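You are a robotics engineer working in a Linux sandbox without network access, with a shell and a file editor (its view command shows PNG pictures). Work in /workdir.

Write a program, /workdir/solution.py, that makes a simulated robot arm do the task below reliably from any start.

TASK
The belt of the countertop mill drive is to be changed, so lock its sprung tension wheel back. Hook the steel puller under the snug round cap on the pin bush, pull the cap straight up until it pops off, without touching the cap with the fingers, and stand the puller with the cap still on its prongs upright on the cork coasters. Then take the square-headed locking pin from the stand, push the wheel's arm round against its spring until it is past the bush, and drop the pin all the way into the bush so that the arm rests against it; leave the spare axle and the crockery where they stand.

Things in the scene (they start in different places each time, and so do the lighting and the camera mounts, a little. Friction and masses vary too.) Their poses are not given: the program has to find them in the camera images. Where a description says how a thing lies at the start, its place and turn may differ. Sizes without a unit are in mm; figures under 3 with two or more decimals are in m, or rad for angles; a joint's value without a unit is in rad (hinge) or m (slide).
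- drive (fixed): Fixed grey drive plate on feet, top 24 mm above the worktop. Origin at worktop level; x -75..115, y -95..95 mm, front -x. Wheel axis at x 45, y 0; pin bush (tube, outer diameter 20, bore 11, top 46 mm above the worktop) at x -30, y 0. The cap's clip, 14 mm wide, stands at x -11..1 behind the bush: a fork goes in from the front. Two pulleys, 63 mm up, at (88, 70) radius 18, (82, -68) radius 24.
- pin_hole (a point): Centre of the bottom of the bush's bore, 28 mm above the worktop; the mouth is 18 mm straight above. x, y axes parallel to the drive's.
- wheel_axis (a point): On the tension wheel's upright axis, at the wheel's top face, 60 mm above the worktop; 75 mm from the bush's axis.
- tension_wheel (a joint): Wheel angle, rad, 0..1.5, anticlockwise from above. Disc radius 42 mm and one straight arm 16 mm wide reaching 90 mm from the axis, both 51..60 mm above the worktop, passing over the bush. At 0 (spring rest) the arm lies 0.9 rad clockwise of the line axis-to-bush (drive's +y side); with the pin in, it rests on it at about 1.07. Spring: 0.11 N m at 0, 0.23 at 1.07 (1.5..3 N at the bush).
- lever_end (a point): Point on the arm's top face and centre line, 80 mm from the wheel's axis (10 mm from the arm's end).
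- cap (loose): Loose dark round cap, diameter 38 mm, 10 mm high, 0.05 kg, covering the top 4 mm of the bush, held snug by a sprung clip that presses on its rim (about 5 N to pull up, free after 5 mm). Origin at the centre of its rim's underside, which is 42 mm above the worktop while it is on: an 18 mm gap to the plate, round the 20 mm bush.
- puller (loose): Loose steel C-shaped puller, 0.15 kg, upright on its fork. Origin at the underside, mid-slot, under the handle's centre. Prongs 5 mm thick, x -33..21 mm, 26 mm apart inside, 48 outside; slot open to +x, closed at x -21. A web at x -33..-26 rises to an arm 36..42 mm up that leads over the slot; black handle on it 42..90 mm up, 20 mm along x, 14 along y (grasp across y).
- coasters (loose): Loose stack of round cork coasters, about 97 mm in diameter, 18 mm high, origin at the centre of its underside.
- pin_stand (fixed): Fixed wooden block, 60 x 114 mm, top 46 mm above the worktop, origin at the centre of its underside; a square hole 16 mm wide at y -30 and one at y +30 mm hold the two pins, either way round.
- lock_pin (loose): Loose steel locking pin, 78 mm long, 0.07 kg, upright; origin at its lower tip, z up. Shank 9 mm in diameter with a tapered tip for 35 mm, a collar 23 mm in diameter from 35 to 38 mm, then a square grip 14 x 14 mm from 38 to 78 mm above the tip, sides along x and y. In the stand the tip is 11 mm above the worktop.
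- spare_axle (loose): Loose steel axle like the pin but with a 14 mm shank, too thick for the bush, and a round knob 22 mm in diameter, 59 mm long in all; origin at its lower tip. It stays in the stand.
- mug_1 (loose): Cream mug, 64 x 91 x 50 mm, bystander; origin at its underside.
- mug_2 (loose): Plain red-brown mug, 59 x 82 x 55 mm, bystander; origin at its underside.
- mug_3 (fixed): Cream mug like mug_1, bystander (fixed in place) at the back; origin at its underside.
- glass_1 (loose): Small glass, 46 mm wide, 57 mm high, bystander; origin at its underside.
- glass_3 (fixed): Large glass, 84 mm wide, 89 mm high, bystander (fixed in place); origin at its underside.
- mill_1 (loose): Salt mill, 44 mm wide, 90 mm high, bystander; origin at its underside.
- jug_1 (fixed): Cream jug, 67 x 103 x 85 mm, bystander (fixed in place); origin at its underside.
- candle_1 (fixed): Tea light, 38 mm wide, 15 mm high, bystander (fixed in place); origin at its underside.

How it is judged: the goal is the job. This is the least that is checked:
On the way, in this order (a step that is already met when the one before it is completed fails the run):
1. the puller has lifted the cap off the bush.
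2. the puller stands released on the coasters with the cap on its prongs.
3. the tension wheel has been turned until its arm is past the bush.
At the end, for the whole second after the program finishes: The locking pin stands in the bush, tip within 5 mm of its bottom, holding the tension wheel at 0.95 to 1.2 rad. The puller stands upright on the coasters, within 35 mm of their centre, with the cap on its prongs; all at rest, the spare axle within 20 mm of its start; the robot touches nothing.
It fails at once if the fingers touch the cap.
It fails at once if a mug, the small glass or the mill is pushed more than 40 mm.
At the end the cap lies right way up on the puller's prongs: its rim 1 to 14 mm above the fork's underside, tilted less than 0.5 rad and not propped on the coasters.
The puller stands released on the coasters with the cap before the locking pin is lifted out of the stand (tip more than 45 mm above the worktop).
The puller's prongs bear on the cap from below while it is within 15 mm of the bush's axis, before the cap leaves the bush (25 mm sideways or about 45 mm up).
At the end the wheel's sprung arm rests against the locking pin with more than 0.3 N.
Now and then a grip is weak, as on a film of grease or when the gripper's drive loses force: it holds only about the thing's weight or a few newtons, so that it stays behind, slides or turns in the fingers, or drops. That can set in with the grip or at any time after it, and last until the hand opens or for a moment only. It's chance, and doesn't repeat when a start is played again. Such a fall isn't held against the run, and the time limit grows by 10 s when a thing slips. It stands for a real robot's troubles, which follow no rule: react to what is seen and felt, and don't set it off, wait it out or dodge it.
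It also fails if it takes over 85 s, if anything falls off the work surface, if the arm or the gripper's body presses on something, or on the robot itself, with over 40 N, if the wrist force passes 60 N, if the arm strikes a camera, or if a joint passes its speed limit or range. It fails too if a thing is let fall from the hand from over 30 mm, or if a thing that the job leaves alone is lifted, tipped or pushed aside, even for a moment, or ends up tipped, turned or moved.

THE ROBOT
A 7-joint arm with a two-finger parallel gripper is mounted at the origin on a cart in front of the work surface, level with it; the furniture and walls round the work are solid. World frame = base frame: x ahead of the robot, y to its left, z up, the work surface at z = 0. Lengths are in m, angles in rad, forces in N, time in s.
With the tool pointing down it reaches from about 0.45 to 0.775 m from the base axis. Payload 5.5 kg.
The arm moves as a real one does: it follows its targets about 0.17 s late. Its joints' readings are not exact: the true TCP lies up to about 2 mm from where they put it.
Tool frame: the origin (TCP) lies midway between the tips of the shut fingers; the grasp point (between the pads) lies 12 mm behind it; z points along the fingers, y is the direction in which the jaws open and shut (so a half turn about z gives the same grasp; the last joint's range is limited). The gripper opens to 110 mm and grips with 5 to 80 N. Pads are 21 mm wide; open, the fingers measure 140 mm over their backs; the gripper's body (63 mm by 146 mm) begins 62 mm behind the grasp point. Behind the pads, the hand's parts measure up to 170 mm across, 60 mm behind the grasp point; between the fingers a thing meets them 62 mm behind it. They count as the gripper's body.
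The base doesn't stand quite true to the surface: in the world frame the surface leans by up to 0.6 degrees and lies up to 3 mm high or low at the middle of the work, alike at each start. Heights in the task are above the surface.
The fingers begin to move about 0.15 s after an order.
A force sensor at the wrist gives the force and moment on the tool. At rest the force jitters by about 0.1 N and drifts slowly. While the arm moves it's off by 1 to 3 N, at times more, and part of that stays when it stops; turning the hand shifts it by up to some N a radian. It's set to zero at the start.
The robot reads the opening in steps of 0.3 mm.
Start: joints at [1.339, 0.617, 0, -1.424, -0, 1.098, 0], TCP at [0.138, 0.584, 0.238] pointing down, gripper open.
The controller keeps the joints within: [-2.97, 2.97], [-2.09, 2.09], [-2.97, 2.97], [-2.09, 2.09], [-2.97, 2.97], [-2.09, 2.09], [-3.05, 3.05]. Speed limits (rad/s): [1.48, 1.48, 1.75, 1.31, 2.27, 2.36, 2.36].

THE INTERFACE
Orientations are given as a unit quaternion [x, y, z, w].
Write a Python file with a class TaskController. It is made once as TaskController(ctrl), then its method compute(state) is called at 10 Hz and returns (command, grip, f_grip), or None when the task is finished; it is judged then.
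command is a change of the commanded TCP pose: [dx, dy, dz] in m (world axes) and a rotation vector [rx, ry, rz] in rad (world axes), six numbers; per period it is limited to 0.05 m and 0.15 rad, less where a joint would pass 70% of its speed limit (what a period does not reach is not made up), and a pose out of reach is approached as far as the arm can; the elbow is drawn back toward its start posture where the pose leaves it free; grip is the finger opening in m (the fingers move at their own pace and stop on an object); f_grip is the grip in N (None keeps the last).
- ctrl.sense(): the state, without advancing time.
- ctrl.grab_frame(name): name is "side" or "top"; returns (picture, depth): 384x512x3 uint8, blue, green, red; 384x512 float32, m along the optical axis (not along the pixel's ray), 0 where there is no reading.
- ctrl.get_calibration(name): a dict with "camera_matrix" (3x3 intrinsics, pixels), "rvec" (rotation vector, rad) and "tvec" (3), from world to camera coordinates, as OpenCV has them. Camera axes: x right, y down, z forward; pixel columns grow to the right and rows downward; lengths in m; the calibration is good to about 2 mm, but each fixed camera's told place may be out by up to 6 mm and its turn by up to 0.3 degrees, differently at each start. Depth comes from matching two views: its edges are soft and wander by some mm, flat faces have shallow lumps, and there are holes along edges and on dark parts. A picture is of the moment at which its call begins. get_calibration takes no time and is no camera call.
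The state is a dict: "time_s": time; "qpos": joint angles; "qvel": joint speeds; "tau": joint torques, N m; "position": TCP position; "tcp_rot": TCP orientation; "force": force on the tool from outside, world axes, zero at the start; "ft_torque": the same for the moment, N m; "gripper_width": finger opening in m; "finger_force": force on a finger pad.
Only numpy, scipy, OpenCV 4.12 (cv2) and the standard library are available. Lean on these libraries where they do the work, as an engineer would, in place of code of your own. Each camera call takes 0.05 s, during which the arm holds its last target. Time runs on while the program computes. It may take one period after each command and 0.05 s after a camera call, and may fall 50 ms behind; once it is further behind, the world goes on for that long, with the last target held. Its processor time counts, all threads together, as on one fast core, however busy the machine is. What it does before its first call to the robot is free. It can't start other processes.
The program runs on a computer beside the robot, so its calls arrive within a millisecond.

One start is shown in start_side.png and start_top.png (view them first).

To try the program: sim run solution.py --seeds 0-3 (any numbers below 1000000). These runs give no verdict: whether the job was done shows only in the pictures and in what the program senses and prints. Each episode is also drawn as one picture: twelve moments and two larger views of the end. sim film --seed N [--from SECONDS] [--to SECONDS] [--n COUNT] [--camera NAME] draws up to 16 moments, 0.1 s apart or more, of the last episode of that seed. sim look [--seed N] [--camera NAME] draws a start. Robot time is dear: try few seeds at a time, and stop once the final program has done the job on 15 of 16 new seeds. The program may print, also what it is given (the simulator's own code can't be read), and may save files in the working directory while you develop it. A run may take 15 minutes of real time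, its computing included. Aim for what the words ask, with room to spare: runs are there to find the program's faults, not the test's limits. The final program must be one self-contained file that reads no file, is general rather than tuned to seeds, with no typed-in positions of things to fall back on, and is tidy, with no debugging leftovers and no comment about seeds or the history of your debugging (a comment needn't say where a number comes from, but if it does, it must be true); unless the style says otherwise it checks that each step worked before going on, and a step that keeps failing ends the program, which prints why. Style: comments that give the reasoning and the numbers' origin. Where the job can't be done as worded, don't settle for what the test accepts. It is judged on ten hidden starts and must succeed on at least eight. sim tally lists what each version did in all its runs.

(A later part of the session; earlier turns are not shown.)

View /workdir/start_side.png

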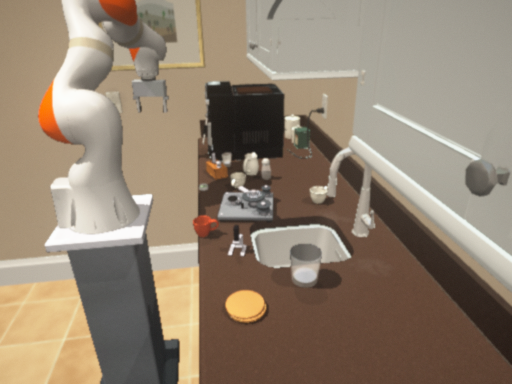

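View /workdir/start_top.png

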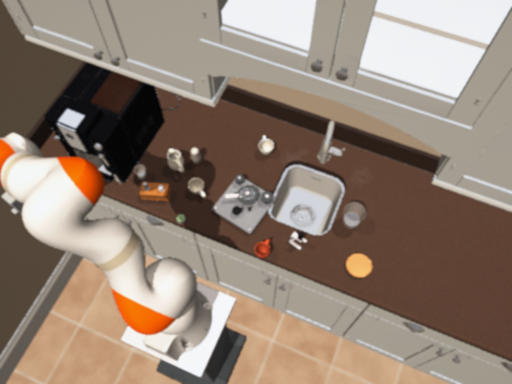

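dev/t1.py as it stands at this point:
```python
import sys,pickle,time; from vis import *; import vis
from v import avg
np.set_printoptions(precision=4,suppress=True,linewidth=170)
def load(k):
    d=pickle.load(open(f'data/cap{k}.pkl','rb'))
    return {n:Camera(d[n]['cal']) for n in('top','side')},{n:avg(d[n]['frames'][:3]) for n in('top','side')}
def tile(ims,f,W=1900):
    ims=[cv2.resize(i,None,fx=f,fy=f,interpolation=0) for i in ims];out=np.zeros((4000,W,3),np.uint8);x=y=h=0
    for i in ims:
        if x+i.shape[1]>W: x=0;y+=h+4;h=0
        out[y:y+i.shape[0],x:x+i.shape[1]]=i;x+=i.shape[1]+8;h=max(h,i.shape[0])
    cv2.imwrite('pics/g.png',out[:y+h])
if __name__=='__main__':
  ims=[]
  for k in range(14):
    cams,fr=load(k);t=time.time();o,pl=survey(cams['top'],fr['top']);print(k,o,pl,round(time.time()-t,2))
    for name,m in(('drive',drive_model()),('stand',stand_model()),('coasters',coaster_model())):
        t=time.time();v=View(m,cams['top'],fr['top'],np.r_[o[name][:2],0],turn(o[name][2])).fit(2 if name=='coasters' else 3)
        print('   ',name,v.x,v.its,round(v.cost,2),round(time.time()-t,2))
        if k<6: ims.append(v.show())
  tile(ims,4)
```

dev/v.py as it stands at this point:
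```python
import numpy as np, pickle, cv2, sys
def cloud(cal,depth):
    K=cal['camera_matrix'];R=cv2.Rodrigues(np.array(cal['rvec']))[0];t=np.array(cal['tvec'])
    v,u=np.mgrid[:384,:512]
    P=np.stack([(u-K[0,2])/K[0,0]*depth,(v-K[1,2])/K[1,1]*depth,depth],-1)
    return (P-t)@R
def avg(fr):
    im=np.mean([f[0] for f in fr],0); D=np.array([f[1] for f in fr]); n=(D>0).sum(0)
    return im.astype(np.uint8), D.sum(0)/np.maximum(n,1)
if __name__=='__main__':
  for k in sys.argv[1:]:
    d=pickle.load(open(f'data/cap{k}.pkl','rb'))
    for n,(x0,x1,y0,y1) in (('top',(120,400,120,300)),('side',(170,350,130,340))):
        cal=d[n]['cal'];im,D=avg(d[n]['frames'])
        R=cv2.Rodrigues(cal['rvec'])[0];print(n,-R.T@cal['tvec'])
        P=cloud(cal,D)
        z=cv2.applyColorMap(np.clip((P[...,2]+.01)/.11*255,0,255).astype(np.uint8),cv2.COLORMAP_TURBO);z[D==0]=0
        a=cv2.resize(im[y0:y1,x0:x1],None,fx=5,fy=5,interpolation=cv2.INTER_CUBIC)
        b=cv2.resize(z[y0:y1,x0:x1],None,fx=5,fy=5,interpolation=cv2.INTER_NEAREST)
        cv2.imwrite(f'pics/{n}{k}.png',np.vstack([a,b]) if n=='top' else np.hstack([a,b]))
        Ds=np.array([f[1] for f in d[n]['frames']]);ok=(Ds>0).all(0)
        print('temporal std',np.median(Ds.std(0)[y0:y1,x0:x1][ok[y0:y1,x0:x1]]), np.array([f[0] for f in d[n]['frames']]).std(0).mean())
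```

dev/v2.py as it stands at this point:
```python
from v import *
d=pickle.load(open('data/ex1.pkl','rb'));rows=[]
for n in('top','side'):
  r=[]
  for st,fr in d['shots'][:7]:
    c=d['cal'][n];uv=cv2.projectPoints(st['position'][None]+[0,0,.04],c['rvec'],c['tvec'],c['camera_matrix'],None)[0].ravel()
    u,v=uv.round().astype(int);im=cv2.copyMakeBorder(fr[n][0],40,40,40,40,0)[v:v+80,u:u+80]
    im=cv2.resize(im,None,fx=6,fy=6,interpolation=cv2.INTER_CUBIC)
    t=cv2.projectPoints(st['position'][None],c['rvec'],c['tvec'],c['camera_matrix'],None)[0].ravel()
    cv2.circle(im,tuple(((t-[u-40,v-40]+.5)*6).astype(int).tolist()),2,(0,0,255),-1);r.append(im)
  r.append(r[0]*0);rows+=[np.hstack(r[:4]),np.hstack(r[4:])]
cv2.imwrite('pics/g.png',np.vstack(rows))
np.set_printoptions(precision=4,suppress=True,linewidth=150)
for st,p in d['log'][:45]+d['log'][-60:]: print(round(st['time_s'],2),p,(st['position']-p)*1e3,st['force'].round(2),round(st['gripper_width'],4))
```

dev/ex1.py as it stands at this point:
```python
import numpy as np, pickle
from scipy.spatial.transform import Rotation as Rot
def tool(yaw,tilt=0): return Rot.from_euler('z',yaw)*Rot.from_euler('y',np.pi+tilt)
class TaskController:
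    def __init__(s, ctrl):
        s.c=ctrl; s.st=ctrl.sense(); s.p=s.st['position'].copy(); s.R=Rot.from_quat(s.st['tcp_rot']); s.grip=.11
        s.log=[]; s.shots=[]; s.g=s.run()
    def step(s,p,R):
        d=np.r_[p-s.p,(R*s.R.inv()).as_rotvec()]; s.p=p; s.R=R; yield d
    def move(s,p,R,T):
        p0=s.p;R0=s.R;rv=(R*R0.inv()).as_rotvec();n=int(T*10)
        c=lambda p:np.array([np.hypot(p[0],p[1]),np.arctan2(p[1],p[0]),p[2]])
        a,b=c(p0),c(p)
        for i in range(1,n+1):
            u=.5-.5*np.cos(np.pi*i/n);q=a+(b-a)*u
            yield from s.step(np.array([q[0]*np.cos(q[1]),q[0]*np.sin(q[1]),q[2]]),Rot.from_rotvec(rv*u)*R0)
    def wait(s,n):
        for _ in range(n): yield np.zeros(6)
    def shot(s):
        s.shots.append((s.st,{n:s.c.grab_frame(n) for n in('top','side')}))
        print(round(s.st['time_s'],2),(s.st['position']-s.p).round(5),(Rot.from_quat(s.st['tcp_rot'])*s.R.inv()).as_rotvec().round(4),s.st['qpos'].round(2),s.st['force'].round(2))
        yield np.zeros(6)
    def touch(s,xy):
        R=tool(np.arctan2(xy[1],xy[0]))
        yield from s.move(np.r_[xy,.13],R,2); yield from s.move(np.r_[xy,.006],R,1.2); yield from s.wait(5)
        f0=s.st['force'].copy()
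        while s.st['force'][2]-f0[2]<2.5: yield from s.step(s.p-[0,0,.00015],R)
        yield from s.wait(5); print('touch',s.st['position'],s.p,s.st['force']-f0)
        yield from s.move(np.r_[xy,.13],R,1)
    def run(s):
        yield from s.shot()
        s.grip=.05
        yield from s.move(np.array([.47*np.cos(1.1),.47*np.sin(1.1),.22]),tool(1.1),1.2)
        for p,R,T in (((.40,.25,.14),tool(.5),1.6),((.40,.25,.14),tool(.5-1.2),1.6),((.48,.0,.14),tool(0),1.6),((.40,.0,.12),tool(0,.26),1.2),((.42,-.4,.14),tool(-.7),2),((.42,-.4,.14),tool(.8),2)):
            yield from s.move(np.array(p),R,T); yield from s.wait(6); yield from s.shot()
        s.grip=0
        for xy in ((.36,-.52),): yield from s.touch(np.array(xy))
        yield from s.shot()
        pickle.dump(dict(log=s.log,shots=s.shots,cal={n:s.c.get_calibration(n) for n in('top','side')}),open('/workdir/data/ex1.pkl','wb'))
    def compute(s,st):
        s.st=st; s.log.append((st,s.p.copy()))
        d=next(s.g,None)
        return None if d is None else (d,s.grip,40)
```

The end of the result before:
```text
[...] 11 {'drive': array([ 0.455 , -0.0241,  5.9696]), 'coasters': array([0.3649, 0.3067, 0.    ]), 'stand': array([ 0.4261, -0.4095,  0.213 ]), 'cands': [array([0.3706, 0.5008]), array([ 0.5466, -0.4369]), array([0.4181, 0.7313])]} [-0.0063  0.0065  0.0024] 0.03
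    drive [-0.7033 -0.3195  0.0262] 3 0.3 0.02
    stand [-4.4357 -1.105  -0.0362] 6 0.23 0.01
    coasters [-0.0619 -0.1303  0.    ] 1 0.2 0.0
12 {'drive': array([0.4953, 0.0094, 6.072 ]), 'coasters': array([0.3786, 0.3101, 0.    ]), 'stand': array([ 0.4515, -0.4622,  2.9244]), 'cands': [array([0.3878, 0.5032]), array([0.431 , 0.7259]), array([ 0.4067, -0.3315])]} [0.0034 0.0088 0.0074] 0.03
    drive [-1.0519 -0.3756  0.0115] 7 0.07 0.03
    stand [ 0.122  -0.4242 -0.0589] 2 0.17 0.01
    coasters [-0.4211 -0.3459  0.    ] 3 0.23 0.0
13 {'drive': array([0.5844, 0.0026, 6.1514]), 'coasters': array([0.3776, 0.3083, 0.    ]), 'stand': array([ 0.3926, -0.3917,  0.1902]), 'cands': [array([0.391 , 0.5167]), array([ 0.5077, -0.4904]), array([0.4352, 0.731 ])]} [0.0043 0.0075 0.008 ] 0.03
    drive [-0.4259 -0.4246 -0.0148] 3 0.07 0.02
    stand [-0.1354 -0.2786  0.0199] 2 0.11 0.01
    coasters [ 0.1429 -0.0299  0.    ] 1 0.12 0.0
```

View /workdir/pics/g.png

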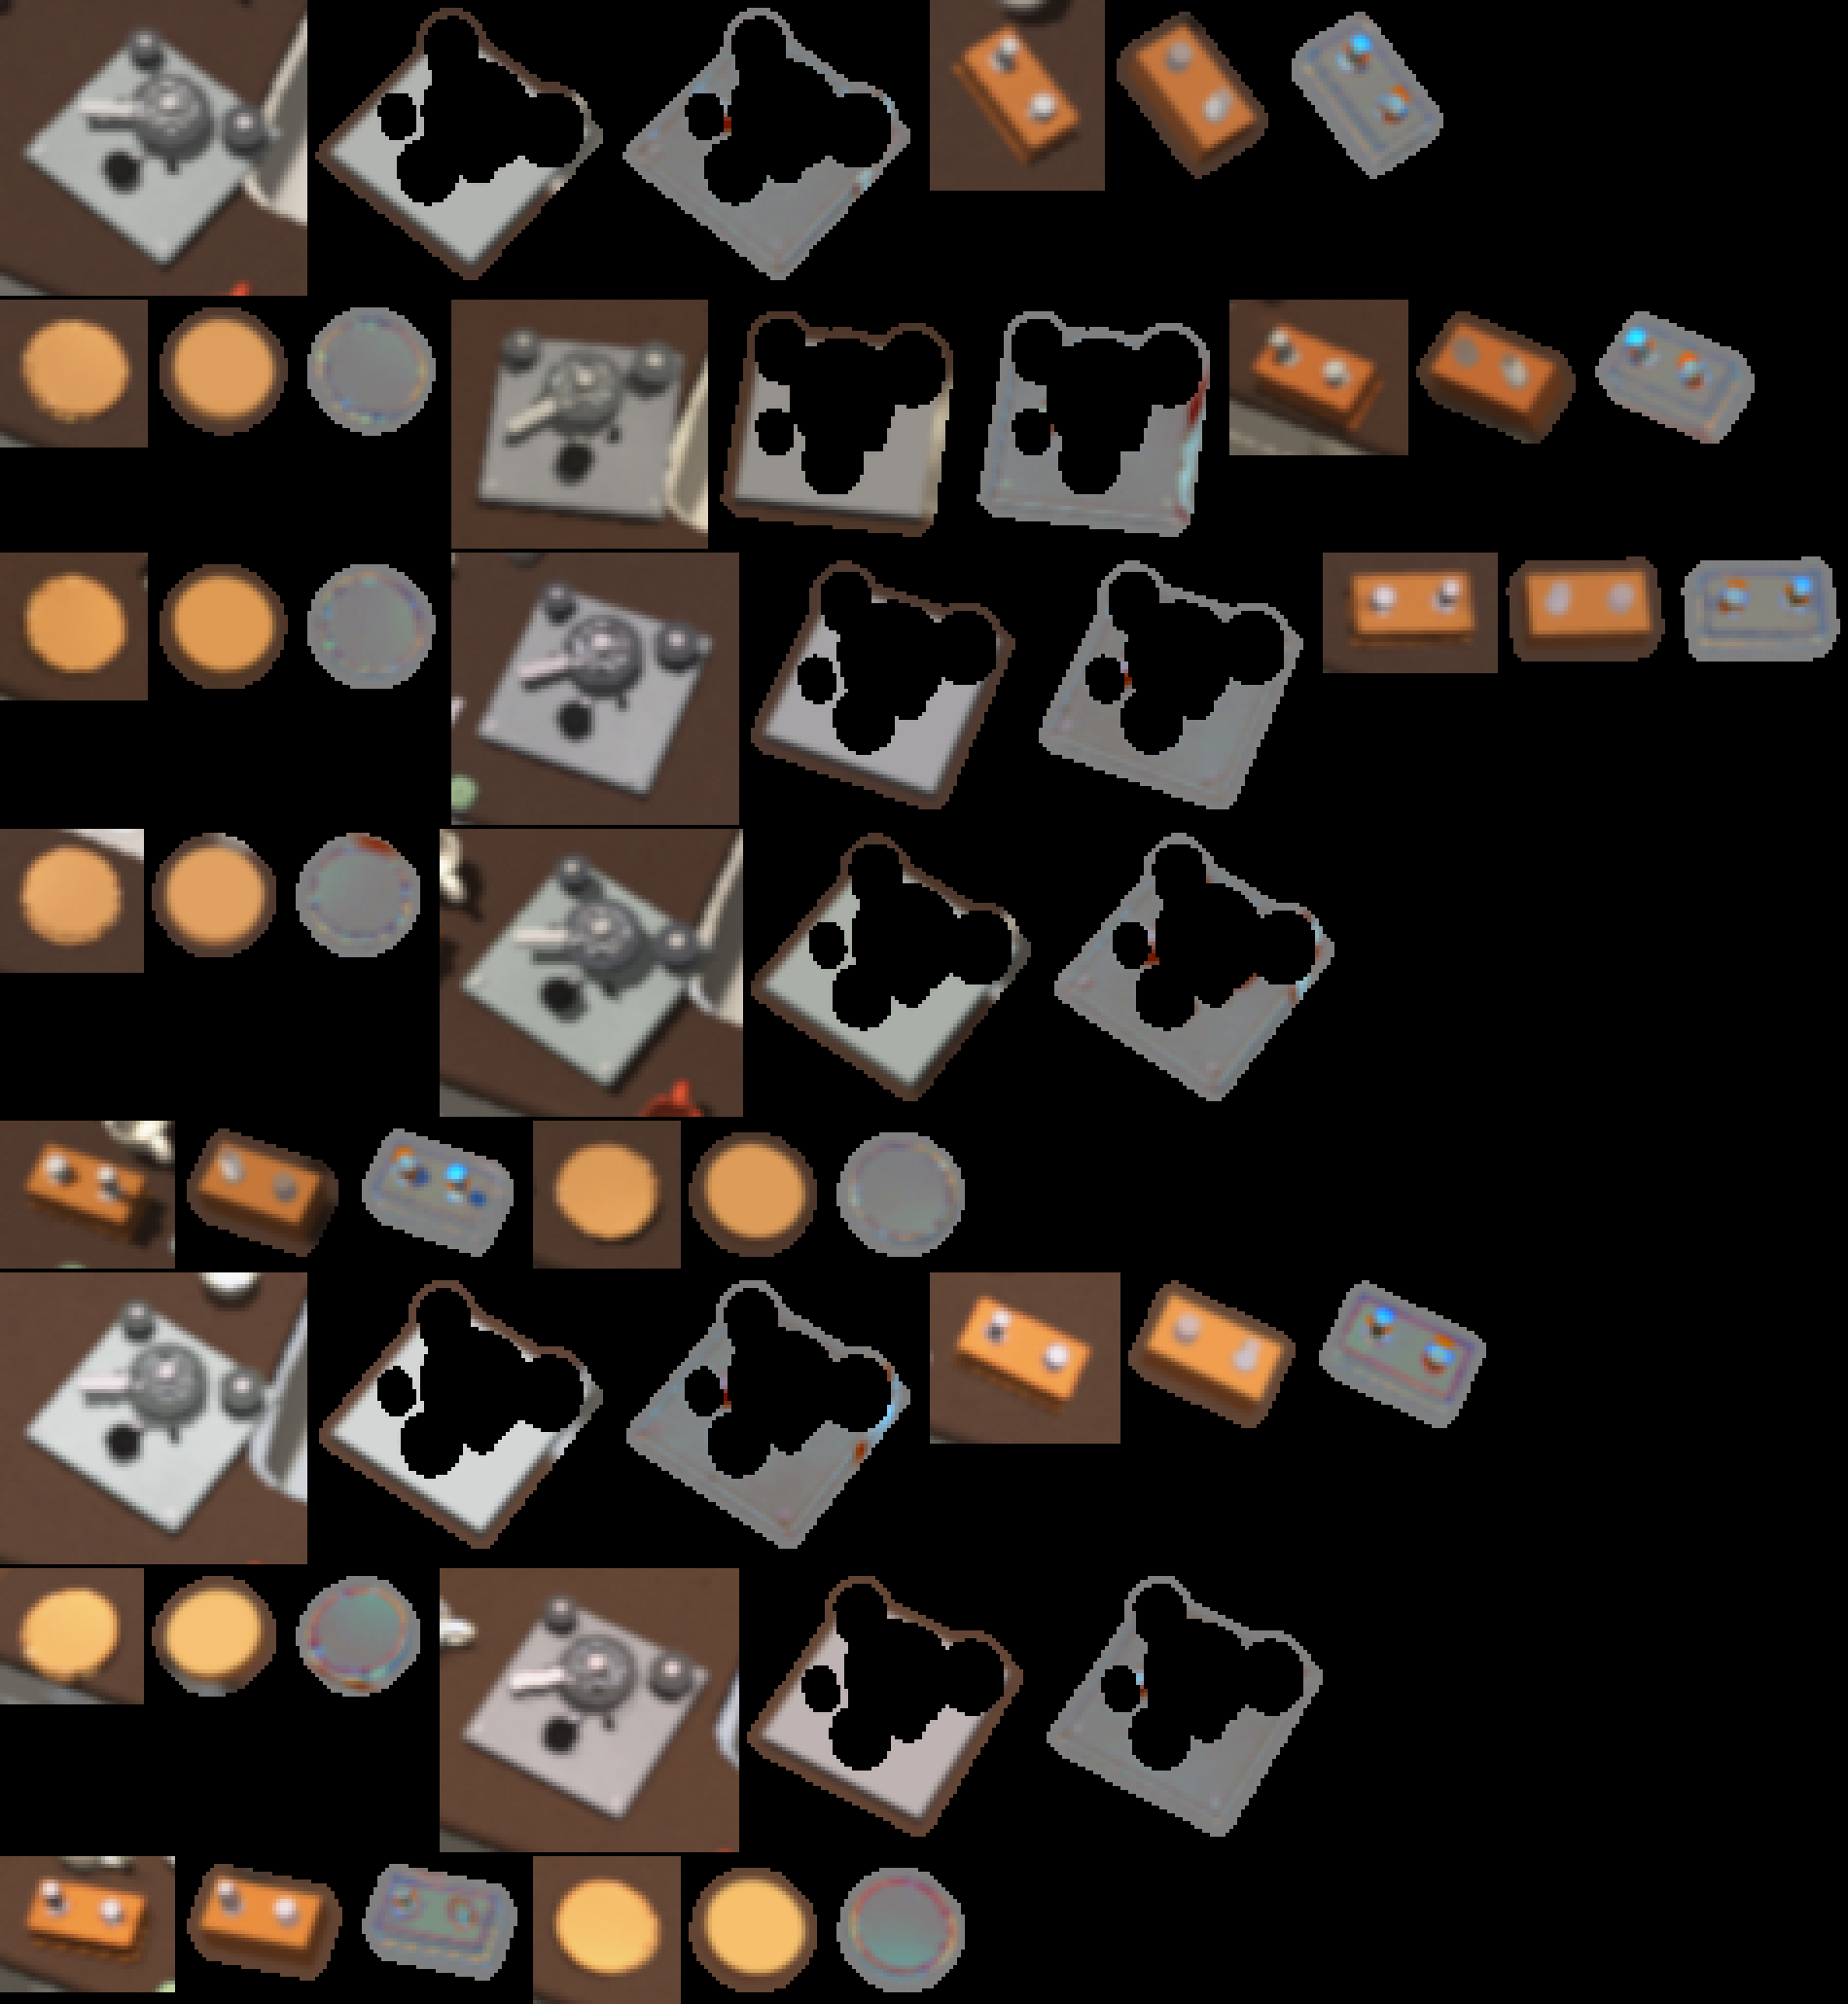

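```bash
cd /workdir; cat >> dev/vis.py <<'E'

def find_puller(cam, frame, cands, model):
    picture = frame[0].astype(np.float32); found=[]
    for xy in cands:
        for yaw in np.arange(24) * np.pi / 12:
            v = View(model, cam, frame, np.r_[xy, 0], turn(yaw), pad=2)
            A = v.coverage(v.pixels(v.x))
            lo = v.lo - 3
            if lo.min()<0: continue
            window = picture[lo[1]:lo[1] + v.shape[0] + 6, lo[0]:lo[0] + v.shape[1] + 6]
            template = (A @ np.vstack([np.median(window, (0, 1)), 128*(v.prior/128)**(1/GAMMA)])).astype(np.float32)
            _, score, _, at = cv2.minMaxLoc(cv2.matchTemplate(window, template, cv2.TM_CCOEFF_NORMED))
            uv = cam.project(np.r_[xy, .03]) + at - 3
            found.append((score, np.r_[cam.on_plane(uv, .03)[:2], yaw]))
    return sorted(found, key=lambda f: -f[0])
def settle(model,cam,frame,pose,free=3,n=2):
    pose=np.array(pose)
    for _ in range(n):
        v=View(model,cam,frame,np.r_[pose[:2],0],turn(pose[2])).fit(free)
        yaw=pose[2]+v.x[2]; pose=np.r_[(cam.on_plane(v.uv,model.anchor[2])-turn(yaw).apply(model.anchor))[:2],yaw]
    return pose,v
E
cat > dev/t2.py <<'E'
from t1 import *
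D=[]
for k in range(14):
    cams,fr=load(k);o,pl=survey(cams['top'],fr['top']);D.append((cams,fr,o))
for g in (1,1.5,2.2):
  for b in (.6,.7,.8,.9):
    vis.GAMMA=g;vis.BLUR=b;e=[]
    for cams,fr,o in D:
        r=[]
        for name,m in(('drive',drive_model()),('coasters',coaster_model())):
            p,v=settle(m,cams['top'],fr['top'],o[name],2+(name=='drive'),1)
            s=v.show().astype(float);w=s.shape[1]//3;r.append(np.sqrt(np.mean(np.minimum((s[:,:w]-s[:,w:2*w])[v.mask]**2,400))))
        e.append(r)
    print(g,b,np.mean(e,0))
vis.GAMMA=1;vis.BLUR=.8;ims=[]
for k,(cams,fr,o) in enumerate(D):
    t=time.time();f=find_puller(cams['top'],fr['top'],o['cands'],puller_model());t=time.time()-t
    p,v=settle(puller_model(),cams['top'],fr['top'],f[0][1]);ims.append(v.show())
    ps,v2=settle(puller_model(),cams['side'],fr['side'],p,n=3);ims.append(v2.show())
    print(k,round(t,2),[(round(s,2),round(q[2],1)) for s,q in f[:5]],max(s for s,q in f if np.linalg.norm(q[:2]-p[:2])>.05),p,ps-p,round(v.cost,2),round(v2.cost,2))
tile(ims,6)
E
python3 dev/t2.py | sed 's/np.float64//g'
```

View /workdir/pics/g.png

```text
1 0.6 [6.9571 6.8699]
1 0.7 [6.3046 6.4917]
1 0.8 [5.843  6.2989]
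1 0.9 [5.5366 6.2642]
1.5 0.6 [7.159  6.8895]
1.5 0.7 [6.5378 6.4948]
1.5 0.8 [5.9048 6.3282]
1.5 0.9 [5.6021 6.3033]
2.2 0.6 [7.823  7.1539]
2.2 0.7 [7.3801 6.9192]
2.2 0.8 [7.0654 6.7795]
2.2 0.9 [6.7979 6.7912]
0 0.08 [(0.86, (0.5)), (0.83, (0.3)), (0.73, (0.8)), (0.68, (0.0)), (0.64, (5.0))] 0.33751145005226135 [0.4004 0.2875 0.4457] [-0.0106  0.0119 -0.0951] 0.56 0.34
1 0.07 [(0.9, (1.8)), (0.81, (2.1)), (0.79, (1.6)), (0.62, (2.4)), (0.6, (1.3))] 0.33149459958076477 [ 0.5044 -0.4354  1.8425] [ 0.0087 -0.0146 -0.0026] 0.32 0.55
2 0.1 [(0.93, (0.0)), (0.86, (6.0)), (0.84, (0.3)), (0.71, (5.8)), (0.68, (0.5))] 0.33195120096206665 [ 0.4227  0.2227 -0.0103] [ 0.006  -0.004   0.0296] 0.37 0.49
3 0.1 [(0.82, (3.9)), (0.72, (4.2)), (0.71, (3.7)), (0.62, (4.5)), (0.58, (4.7))] 0.5789468884468079 [ 0.409  -0.3434  3.8674] [-0.0044  0.0025 -0.0373] 0.55 0.72
4 0.1 [(0.94, (0.0)), (0.94, (6.0)), (0.79, (5.8)), (0.74, (0.3)), (0.7, (1.0))] 0.34050196409225464 [ 0.3702 -0.3982 -0.1243] [ 0.0082 -0.0051  0.0122] 0.32 0.57
5 0.1 [(0.71, (3.4)), (0.7, (3.7)), (0.58, (3.1)), (0.51, (3.9)), (0.48, (2.9))] 0.3234193027019501 [ 0.4409 -0.2487  3.5487] [-0.0002  0.0074  0.005 ] 0.68 0.62
6 0.07 [(0.9, (1.0)), (0.88, (1.3)), (0.75, (0.8)), (0.73, (1.6)), (0.65, (2.9))] 0.34275364875793457 [ 0.4199 -0.3741  1.1601] [0.0033 0.0051 0.024 ] 0.46 0.35
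7 0.1 [(0.93, (6.0)), (0.84, (0.0)), (0.82, (5.8)), (0.7, (0.3)), (0.68, (5.5))] 0.35675472021102905 [0.4419 0.2413 6.053 ] [ 0.0018 -0.0029 -0.0413] 0.51 0.43
8 0.1 [(0.93, (6.0)), (0.85, (0.0)), (0.85, (5.8)), (0.7, (0.3)), (0.68, (5.5))] 0.33443471789360046 [0.3991 0.3044 6.0527] [-0.009   0.0087  0.0895] 0.31 0.27
9 0.07 [(0.94, (1.3)), (0.9, (1.6)), (0.78, (1.0)), (0.66, (1.8)), (0.63, (0.8))] 0.3476742208003998 [ 0.4403 -0.4611  1.4053] [0.0003 0.0034 0.0246] 0.25 0.28
10 0.1 [(0.88, (0.3)), (0.85, (0.5)), (0.75, (0.0)), (0.71, (0.8)), (0.7, (3.4))] 0.36132916808128357 [ 0.5272 -0.4648  0.3255] [-0.0111 -0.0016  0.0781] 0.53 0.66
11 0.07 [(0.85, (1.8)), (0.81, (1.6)), (0.69, (2.1)), (0.63, (1.3)), (0.62, (0.5))] 0.3964866101741791 [ 0.5462 -0.4366  1.7234] [-0.0032  0.0076 -0.1882] 0.44 0.22
12 0.07 [(0.89, (2.6)), (0.88, (2.9)), (0.72, (2.4)), (0.69, (3.1)), (0.62, (6.0))] 0.3173438012599945 [ 0.4075 -0.3309  2.718 ] [-0.0064 -0.0026  0.0033] 0.54 0.66
13 0.07 [(0.94, (1.3)), (0.84, (1.0)), (0.79, (1.6)), (0.69, (0.8)), (0.64, (2.9))] 0.30068597197532654 [ 0.5077 -0.49    1.2845] [-0.0085 -0.0006 -0.0007] 0.38 0.49
```

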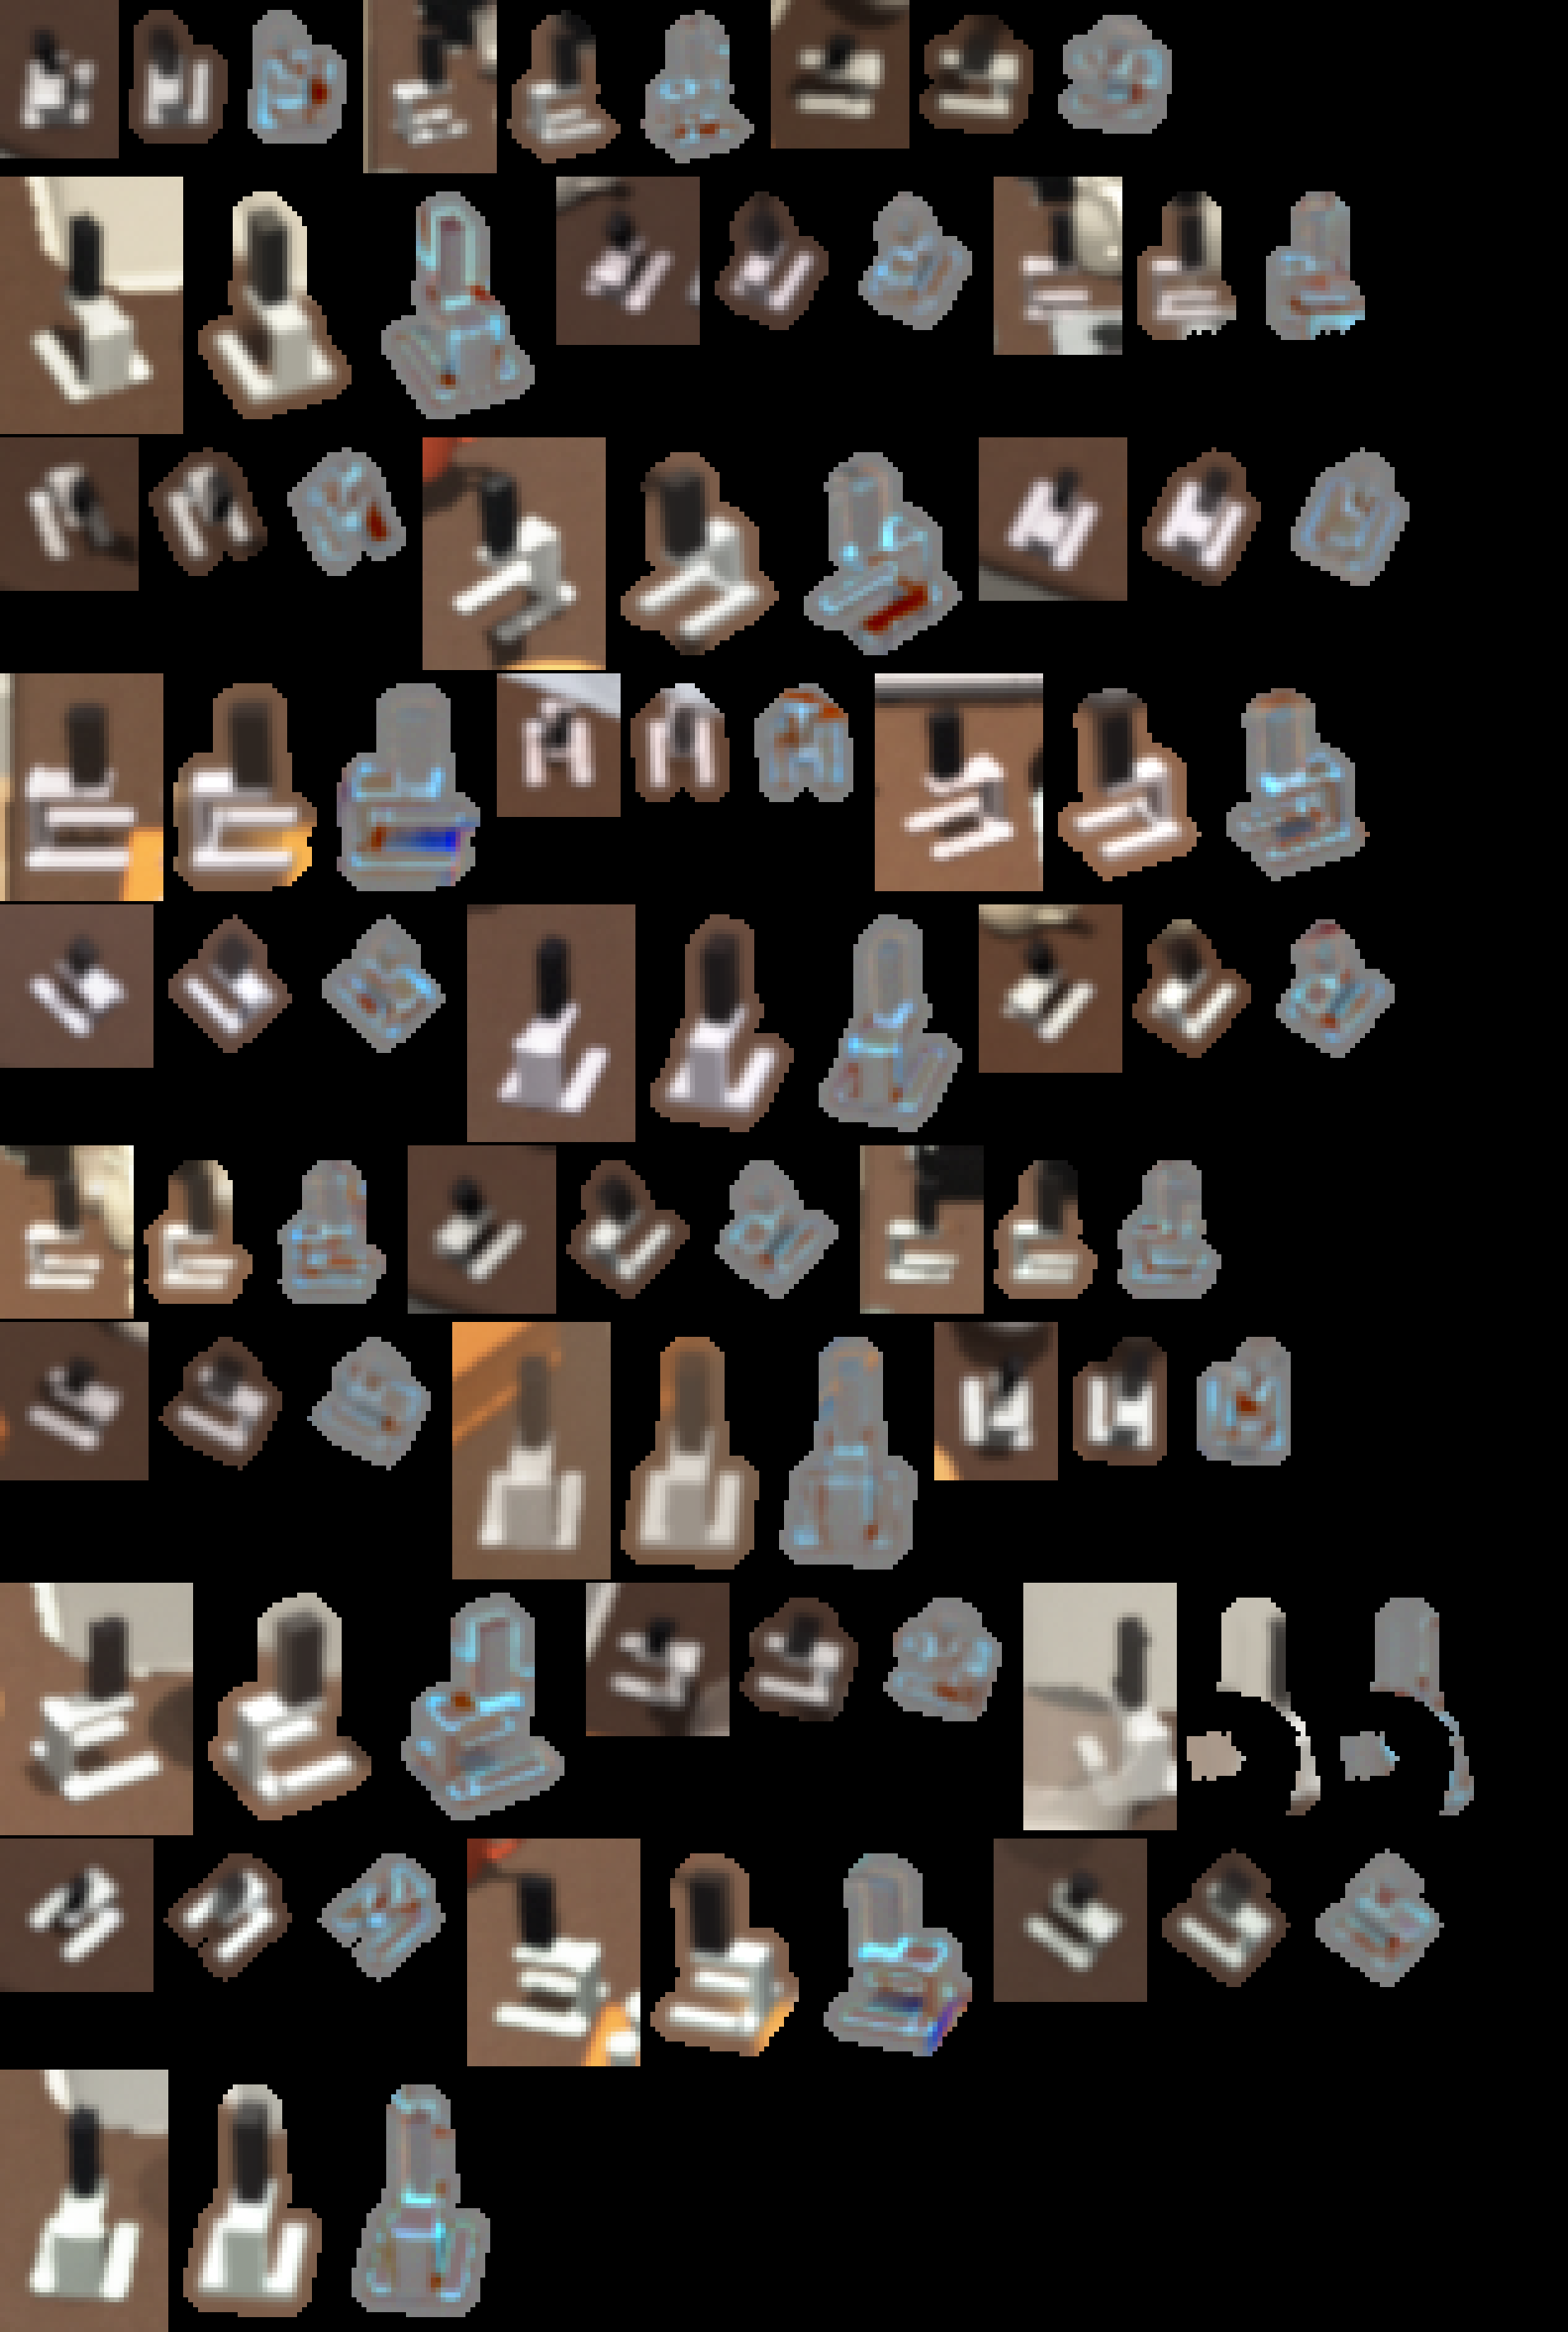

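```bash
cd /workdir; python3 - <<'E'
s=open('dev/ex1.py').read()
s=s[:s.index("    def run(s)")]+'''    def run(s):
        s.shots.append((s.st,{n:s.c.grab_frame(n) for n in('top','side')}))
        yield from s.shot()
        yield from s.move(np.array([.47*np.cos(1.1),.47*np.sin(1.1),.22]),tool(1.1),1.2)
        for p,R,T in (((.42,.22,.17),tool(.5),1.6),((.40,.05,.14),tool(0.3,.45),1.6),((.35,-.05,.14),tool(0.2,.5),1.0),((.45,-.05,.14),tool(0.6,.45),1.0),((.38,-.25,.14),tool(0,.5),1.2),((.42,-.4,.14),tool(-.7),1.5),((.42,-.4,.14),tool(.8),1.8),((.42,-.4,.14),tool(1.6),1),((.42,-.4,.14),tool(2.4),1.2)):
            yield from s.move(np.array(p),R,T); yield from s.shot(); yield from s.wait(3)
            for g in (.04,.10):
                yield from s.shot(); s.grip=g if s.grip!=g else .14-g; yield from s.wait(5)
                if g==.04: yield from s.shot(); break
        import glob
        pickle.dump(dict(log=s.log,shots=s.shots,cal={n:s.c.get_calibration(n) for n in('top','side')}),open('/workdir/data/g%d.pkl'%int(abs(s.c.get_calibration('top')['tvec'][0])*1e4),'wb'))
'''+s[s.index("    def compute"):]
s=s.replace("s.shots.append((s.st,{n:s.c.grab_frame(n) for n in('top','side')}))","s.shots.append((s.c.sense(),{n:s.c.grab_frame(n) for n in('side','top')}))")
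open('dev/ex2.py','w').write(s)
E
sim run dev/ex2.py --seeds 0-1 | cut -c1-170 | awk 'NR<34||/seed/'; ls data
cat > dev/v2.py <<'E'
from v import *
d=pickle.load(open(sys.argv[1],'rb'));rows=[]
for n in('top','side'):
  r=[]
  for st,fr in d['shots'][4::3][:8]:
    c=d['cal'][n];uv=cv2.projectPoints(st['position'][None]+[0,0,.04],c['rvec'],c['tvec'],c['camera_matrix'],None)[0].ravel()
    u,v=uv.round().astype(int);im=cv2.copyMakeBorder(fr[n][0],40,40,40,40,0)[v:v+80,u:u+80]
    r.append(cv2.resize(im,None,fx=6,fy=6,interpolation=cv2.INTER_CUBIC))
  rows+=[np.hstack(r[:4]),np.hstack(r[4:])]
cv2.imwrite('pics/g.png',np.vstack(rows))
E
python3 dev/v2.py data/g2643.pkl
```

View /workdir/pics/g.png

```text
seed 0: stopped at 26.00 s: the program stopped with an error, or used up its computing time (26.0 s)
  peaks (forces smoothed over 0.04 s; joint_speed as a share of its limit): {'wrist_N': 1.76, 'joint_speed': 0.47}
  printed:
    Traceback (most recent call last):
      File "/workdir/dev/ex2.py", line 43, in compute
        d=next(s.g,None)
      File "/workdir/dev/ex2.py", line 40, in run
        pickle.dump(dict(log=s.log,shots=s.shots,cal={n:s.c.get_calibration(n) for n in('top','side')}),open('/workdir/data/g%d.pkl'%int(abs(s.c.get_calibration('top')['t
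        ~~~~~~~~~~~^^^^^^^^^^^^^^^^^^^^^^^^^^^^^^^^^^^^^^^^^^^^^^^^^^^^^^^^^^^^^^^^^^^^^^^^^^^^^^^^^^^^^^^^^^^^^^^^^^^^^^^^^^^^^^^^^^^^^^^^^^^^^^^^^^^^^^^^^^^^^^^^^^^^^^^
    OSError: [Errno 27] File too large
    0.0 [0. 0. 0.] [0. 0. 0.] [ 1.34  0.62  0.   -1.42 -0.    1.1   0.  ] [0. 0. 0.]
    3.1 [-0.00496  0.00887  0.00174] [-0.0002  0.0001  0.0209] [ 0.69  0.48 -0.23 -1.88  0.15  0.8  -0.14] [ 1.55 -0.68 -0.04]
    3.6 [2.e-05 4.e-05 1.e-05] [-0.     -0.      0.0002] [ 0.66  0.48 -0.22 -1.88  0.14  0.8  -0.13] [ 0.04 -0.09 -0.17]
    4.3 [-0.e+00 -5.e-05 -3.e-05] [-0.0001  0.0001  0.    ] [ 0.63  0.48 -0.19 -1.88  0.12  0.8  -0.12] [ 0.22 -0.11 -0.07]
    6.1 [0.00184 0.00538 0.00099] [ 0.006  -0.0147  0.0069] [ 0.32  0.66 -0.2  -1.75  0.06  1.17 -0.2 ] [ 0.7  -0.51 -0.48]
    6.6 [ 1.e-05 -1.e-05 -3.e-05] [-0.  0.  0.] [ 0.3   0.67 -0.18 -1.75  0.04  1.18 -0.19] [ 0.58 -0.47 -0.33]
    7.3 [ 3.e-05 -3.e-05 -1.e-05] [-0.  0.  0.] [ 0.28  0.66 -0.15 -1.75  0.02  1.18 -0.17] [ 0.57 -0.25 -0.44]
    8.5 [ 5.21e-03  7.39e-03 -2.00e-05] [ 0.0008 -0.0039  0.0083] [ 0.11  0.62 -0.17 -1.87 -0.03  1.15 -0.25] [ 0.22 -1.17 -0.58]
    9.0 [ 5.e-05  2.e-05 -2.e-05] [0.     0.     0.0001] [ 0.08  0.61 -0.17 -1.88 -0.04  1.14 -0.25] [ 0.45 -0.53 -0.54]
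    9.7 [-3.e-05  0.e+00 -2.e-05] [0.     0.0002 0.0001] [ 0.07  0.61 -0.15 -1.88 -0.05  1.14 -0.24] [ 0.41 -0.65 -0.39]
    10.9 [-8.54e-03 -2.40e-04 -7.00e-05] [-0.0015  0.0039 -0.0341] [ 0.09  0.7  -0.08 -1.68 -0.19  1.17 -0.44] [ 1.69 -0.38 -0.54]
    11.4 [-5.e-05 -3.e-05 -2.e-05] [-0.0001  0.0001 -0.0002] [ 0.1   0.7  -0.08 -1.66 -0.2   1.17 -0.46] [-0.1  -0.46 -0.34]
    12.1 [ 4.e-05 -0.e+00 -1.e-05] [-0.0001  0.      0.0001] [ 0.1   0.71 -0.09 -1.66 -0.2   1.17 -0.47] [-0.03 -0.53 -0.87]
    13.5 [6.820e-03 1.086e-02 1.000e-05] [ 0.0006 -0.0028  0.0364] [-0.26  0.76 -0.23 -1.6  -0.07  1.24 -0.46] [-0.37 -1.95 -0.6 ]
    14.0 [ 2.e-05  2.e-05 -3.e-05] [-0.      0.0001  0.0002] [-0.3   0.76 -0.22 -1.59 -0.08  1.25 -0.45] [ 0.56 -0.4  -0.39]
    14.7 [ 2.e-05 -5.e-05 -2.e-05] [-0.      0.0001  0.    ] [-0.31  0.76 -0.2  -1.59 -0.1   1.25 -0.44] [ 0.52 -0.68 -0.17]
    16.4 [-0.00086  0.00639 -0.00011] [0.0071 0.0193 0.0275] [-0.62  0.72 -0.19 -1.56  0.15  0.9  -0.19] [-0.47 -2.44  0.03]
    16.9 [-0.e+00  3.e-05 -3.e-05] [0.0001 0.0002 0.0002] [-0.65  0.71 -0.17 -1.56  0.14  0.88 -0.16] [ 0.58 -1.   -0.12]
    17.6 [ 3.e-05  2.e-05 -2.e-05] [0.0001 0.0001 0.0001] [-0.67  0.71 -0.14 -1.56  0.11  0.88 -0.14] [ 0.38 -1.48 -0.33]
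    19.6 [-0.e+00 -4.e-05 -3.e-05] [-0.      0.     -0.0426] [-0.9   0.72  0.2  -1.56 -0.17  0.88 -1.39] [ 0.72  0.25 -0.26]
    20.1 [ 1.e-05  3.e-05 -7.e-05] [ 0.      0.0001 -0.0001] [-0.89  0.71  0.18 -1.56 -0.16  0.88 -1.45] [ 0.17 -0.02  0.14]
    20.8 [ 1.e-05 -3.e-05 -3.e-05] [-0.0001  0.0001  0.    ] [-0.86  0.71  0.15 -1.56 -0.13  0.88 -1.47] [ 0.54 -0.05 -0.03]
    22.0 [-3.e-05 -4.e-05 -4.e-05] [-0.0001  0.     -0.069 ] [-0.93  0.72  0.25 -1.56 -0.21  0.89 -2.14] [-0.52  0.44  0.41]
seed 1: stopped at 26.00 s: the program stopped with an error, or used up its computing time (26.0 s)
seed 0 drawn, picture: /workdir/pics/film_18_0.png
seed 1 drawn, picture: /workdir/pics/film_18_1.png
cap0.pkl
cap1.pkl
cap10.pkl
cap11.pkl
cap12.pkl
cap13.pkl
cap2.pkl
cap3.pkl
cap4.pkl
cap5.pkl
cap6.pkl
cap7.pkl
cap8.pkl
cap9.pkl
ex1.pkl
g2643.pkl
g2744.pkl
Traceback (most recent call last):
  File "/workdir/dev/v2.py", line 2, in <module>
    d=pickle.load(open(sys.argv[1],'rb'));rows=[]
_pickle.UnpicklingError: pickle data was truncated
```

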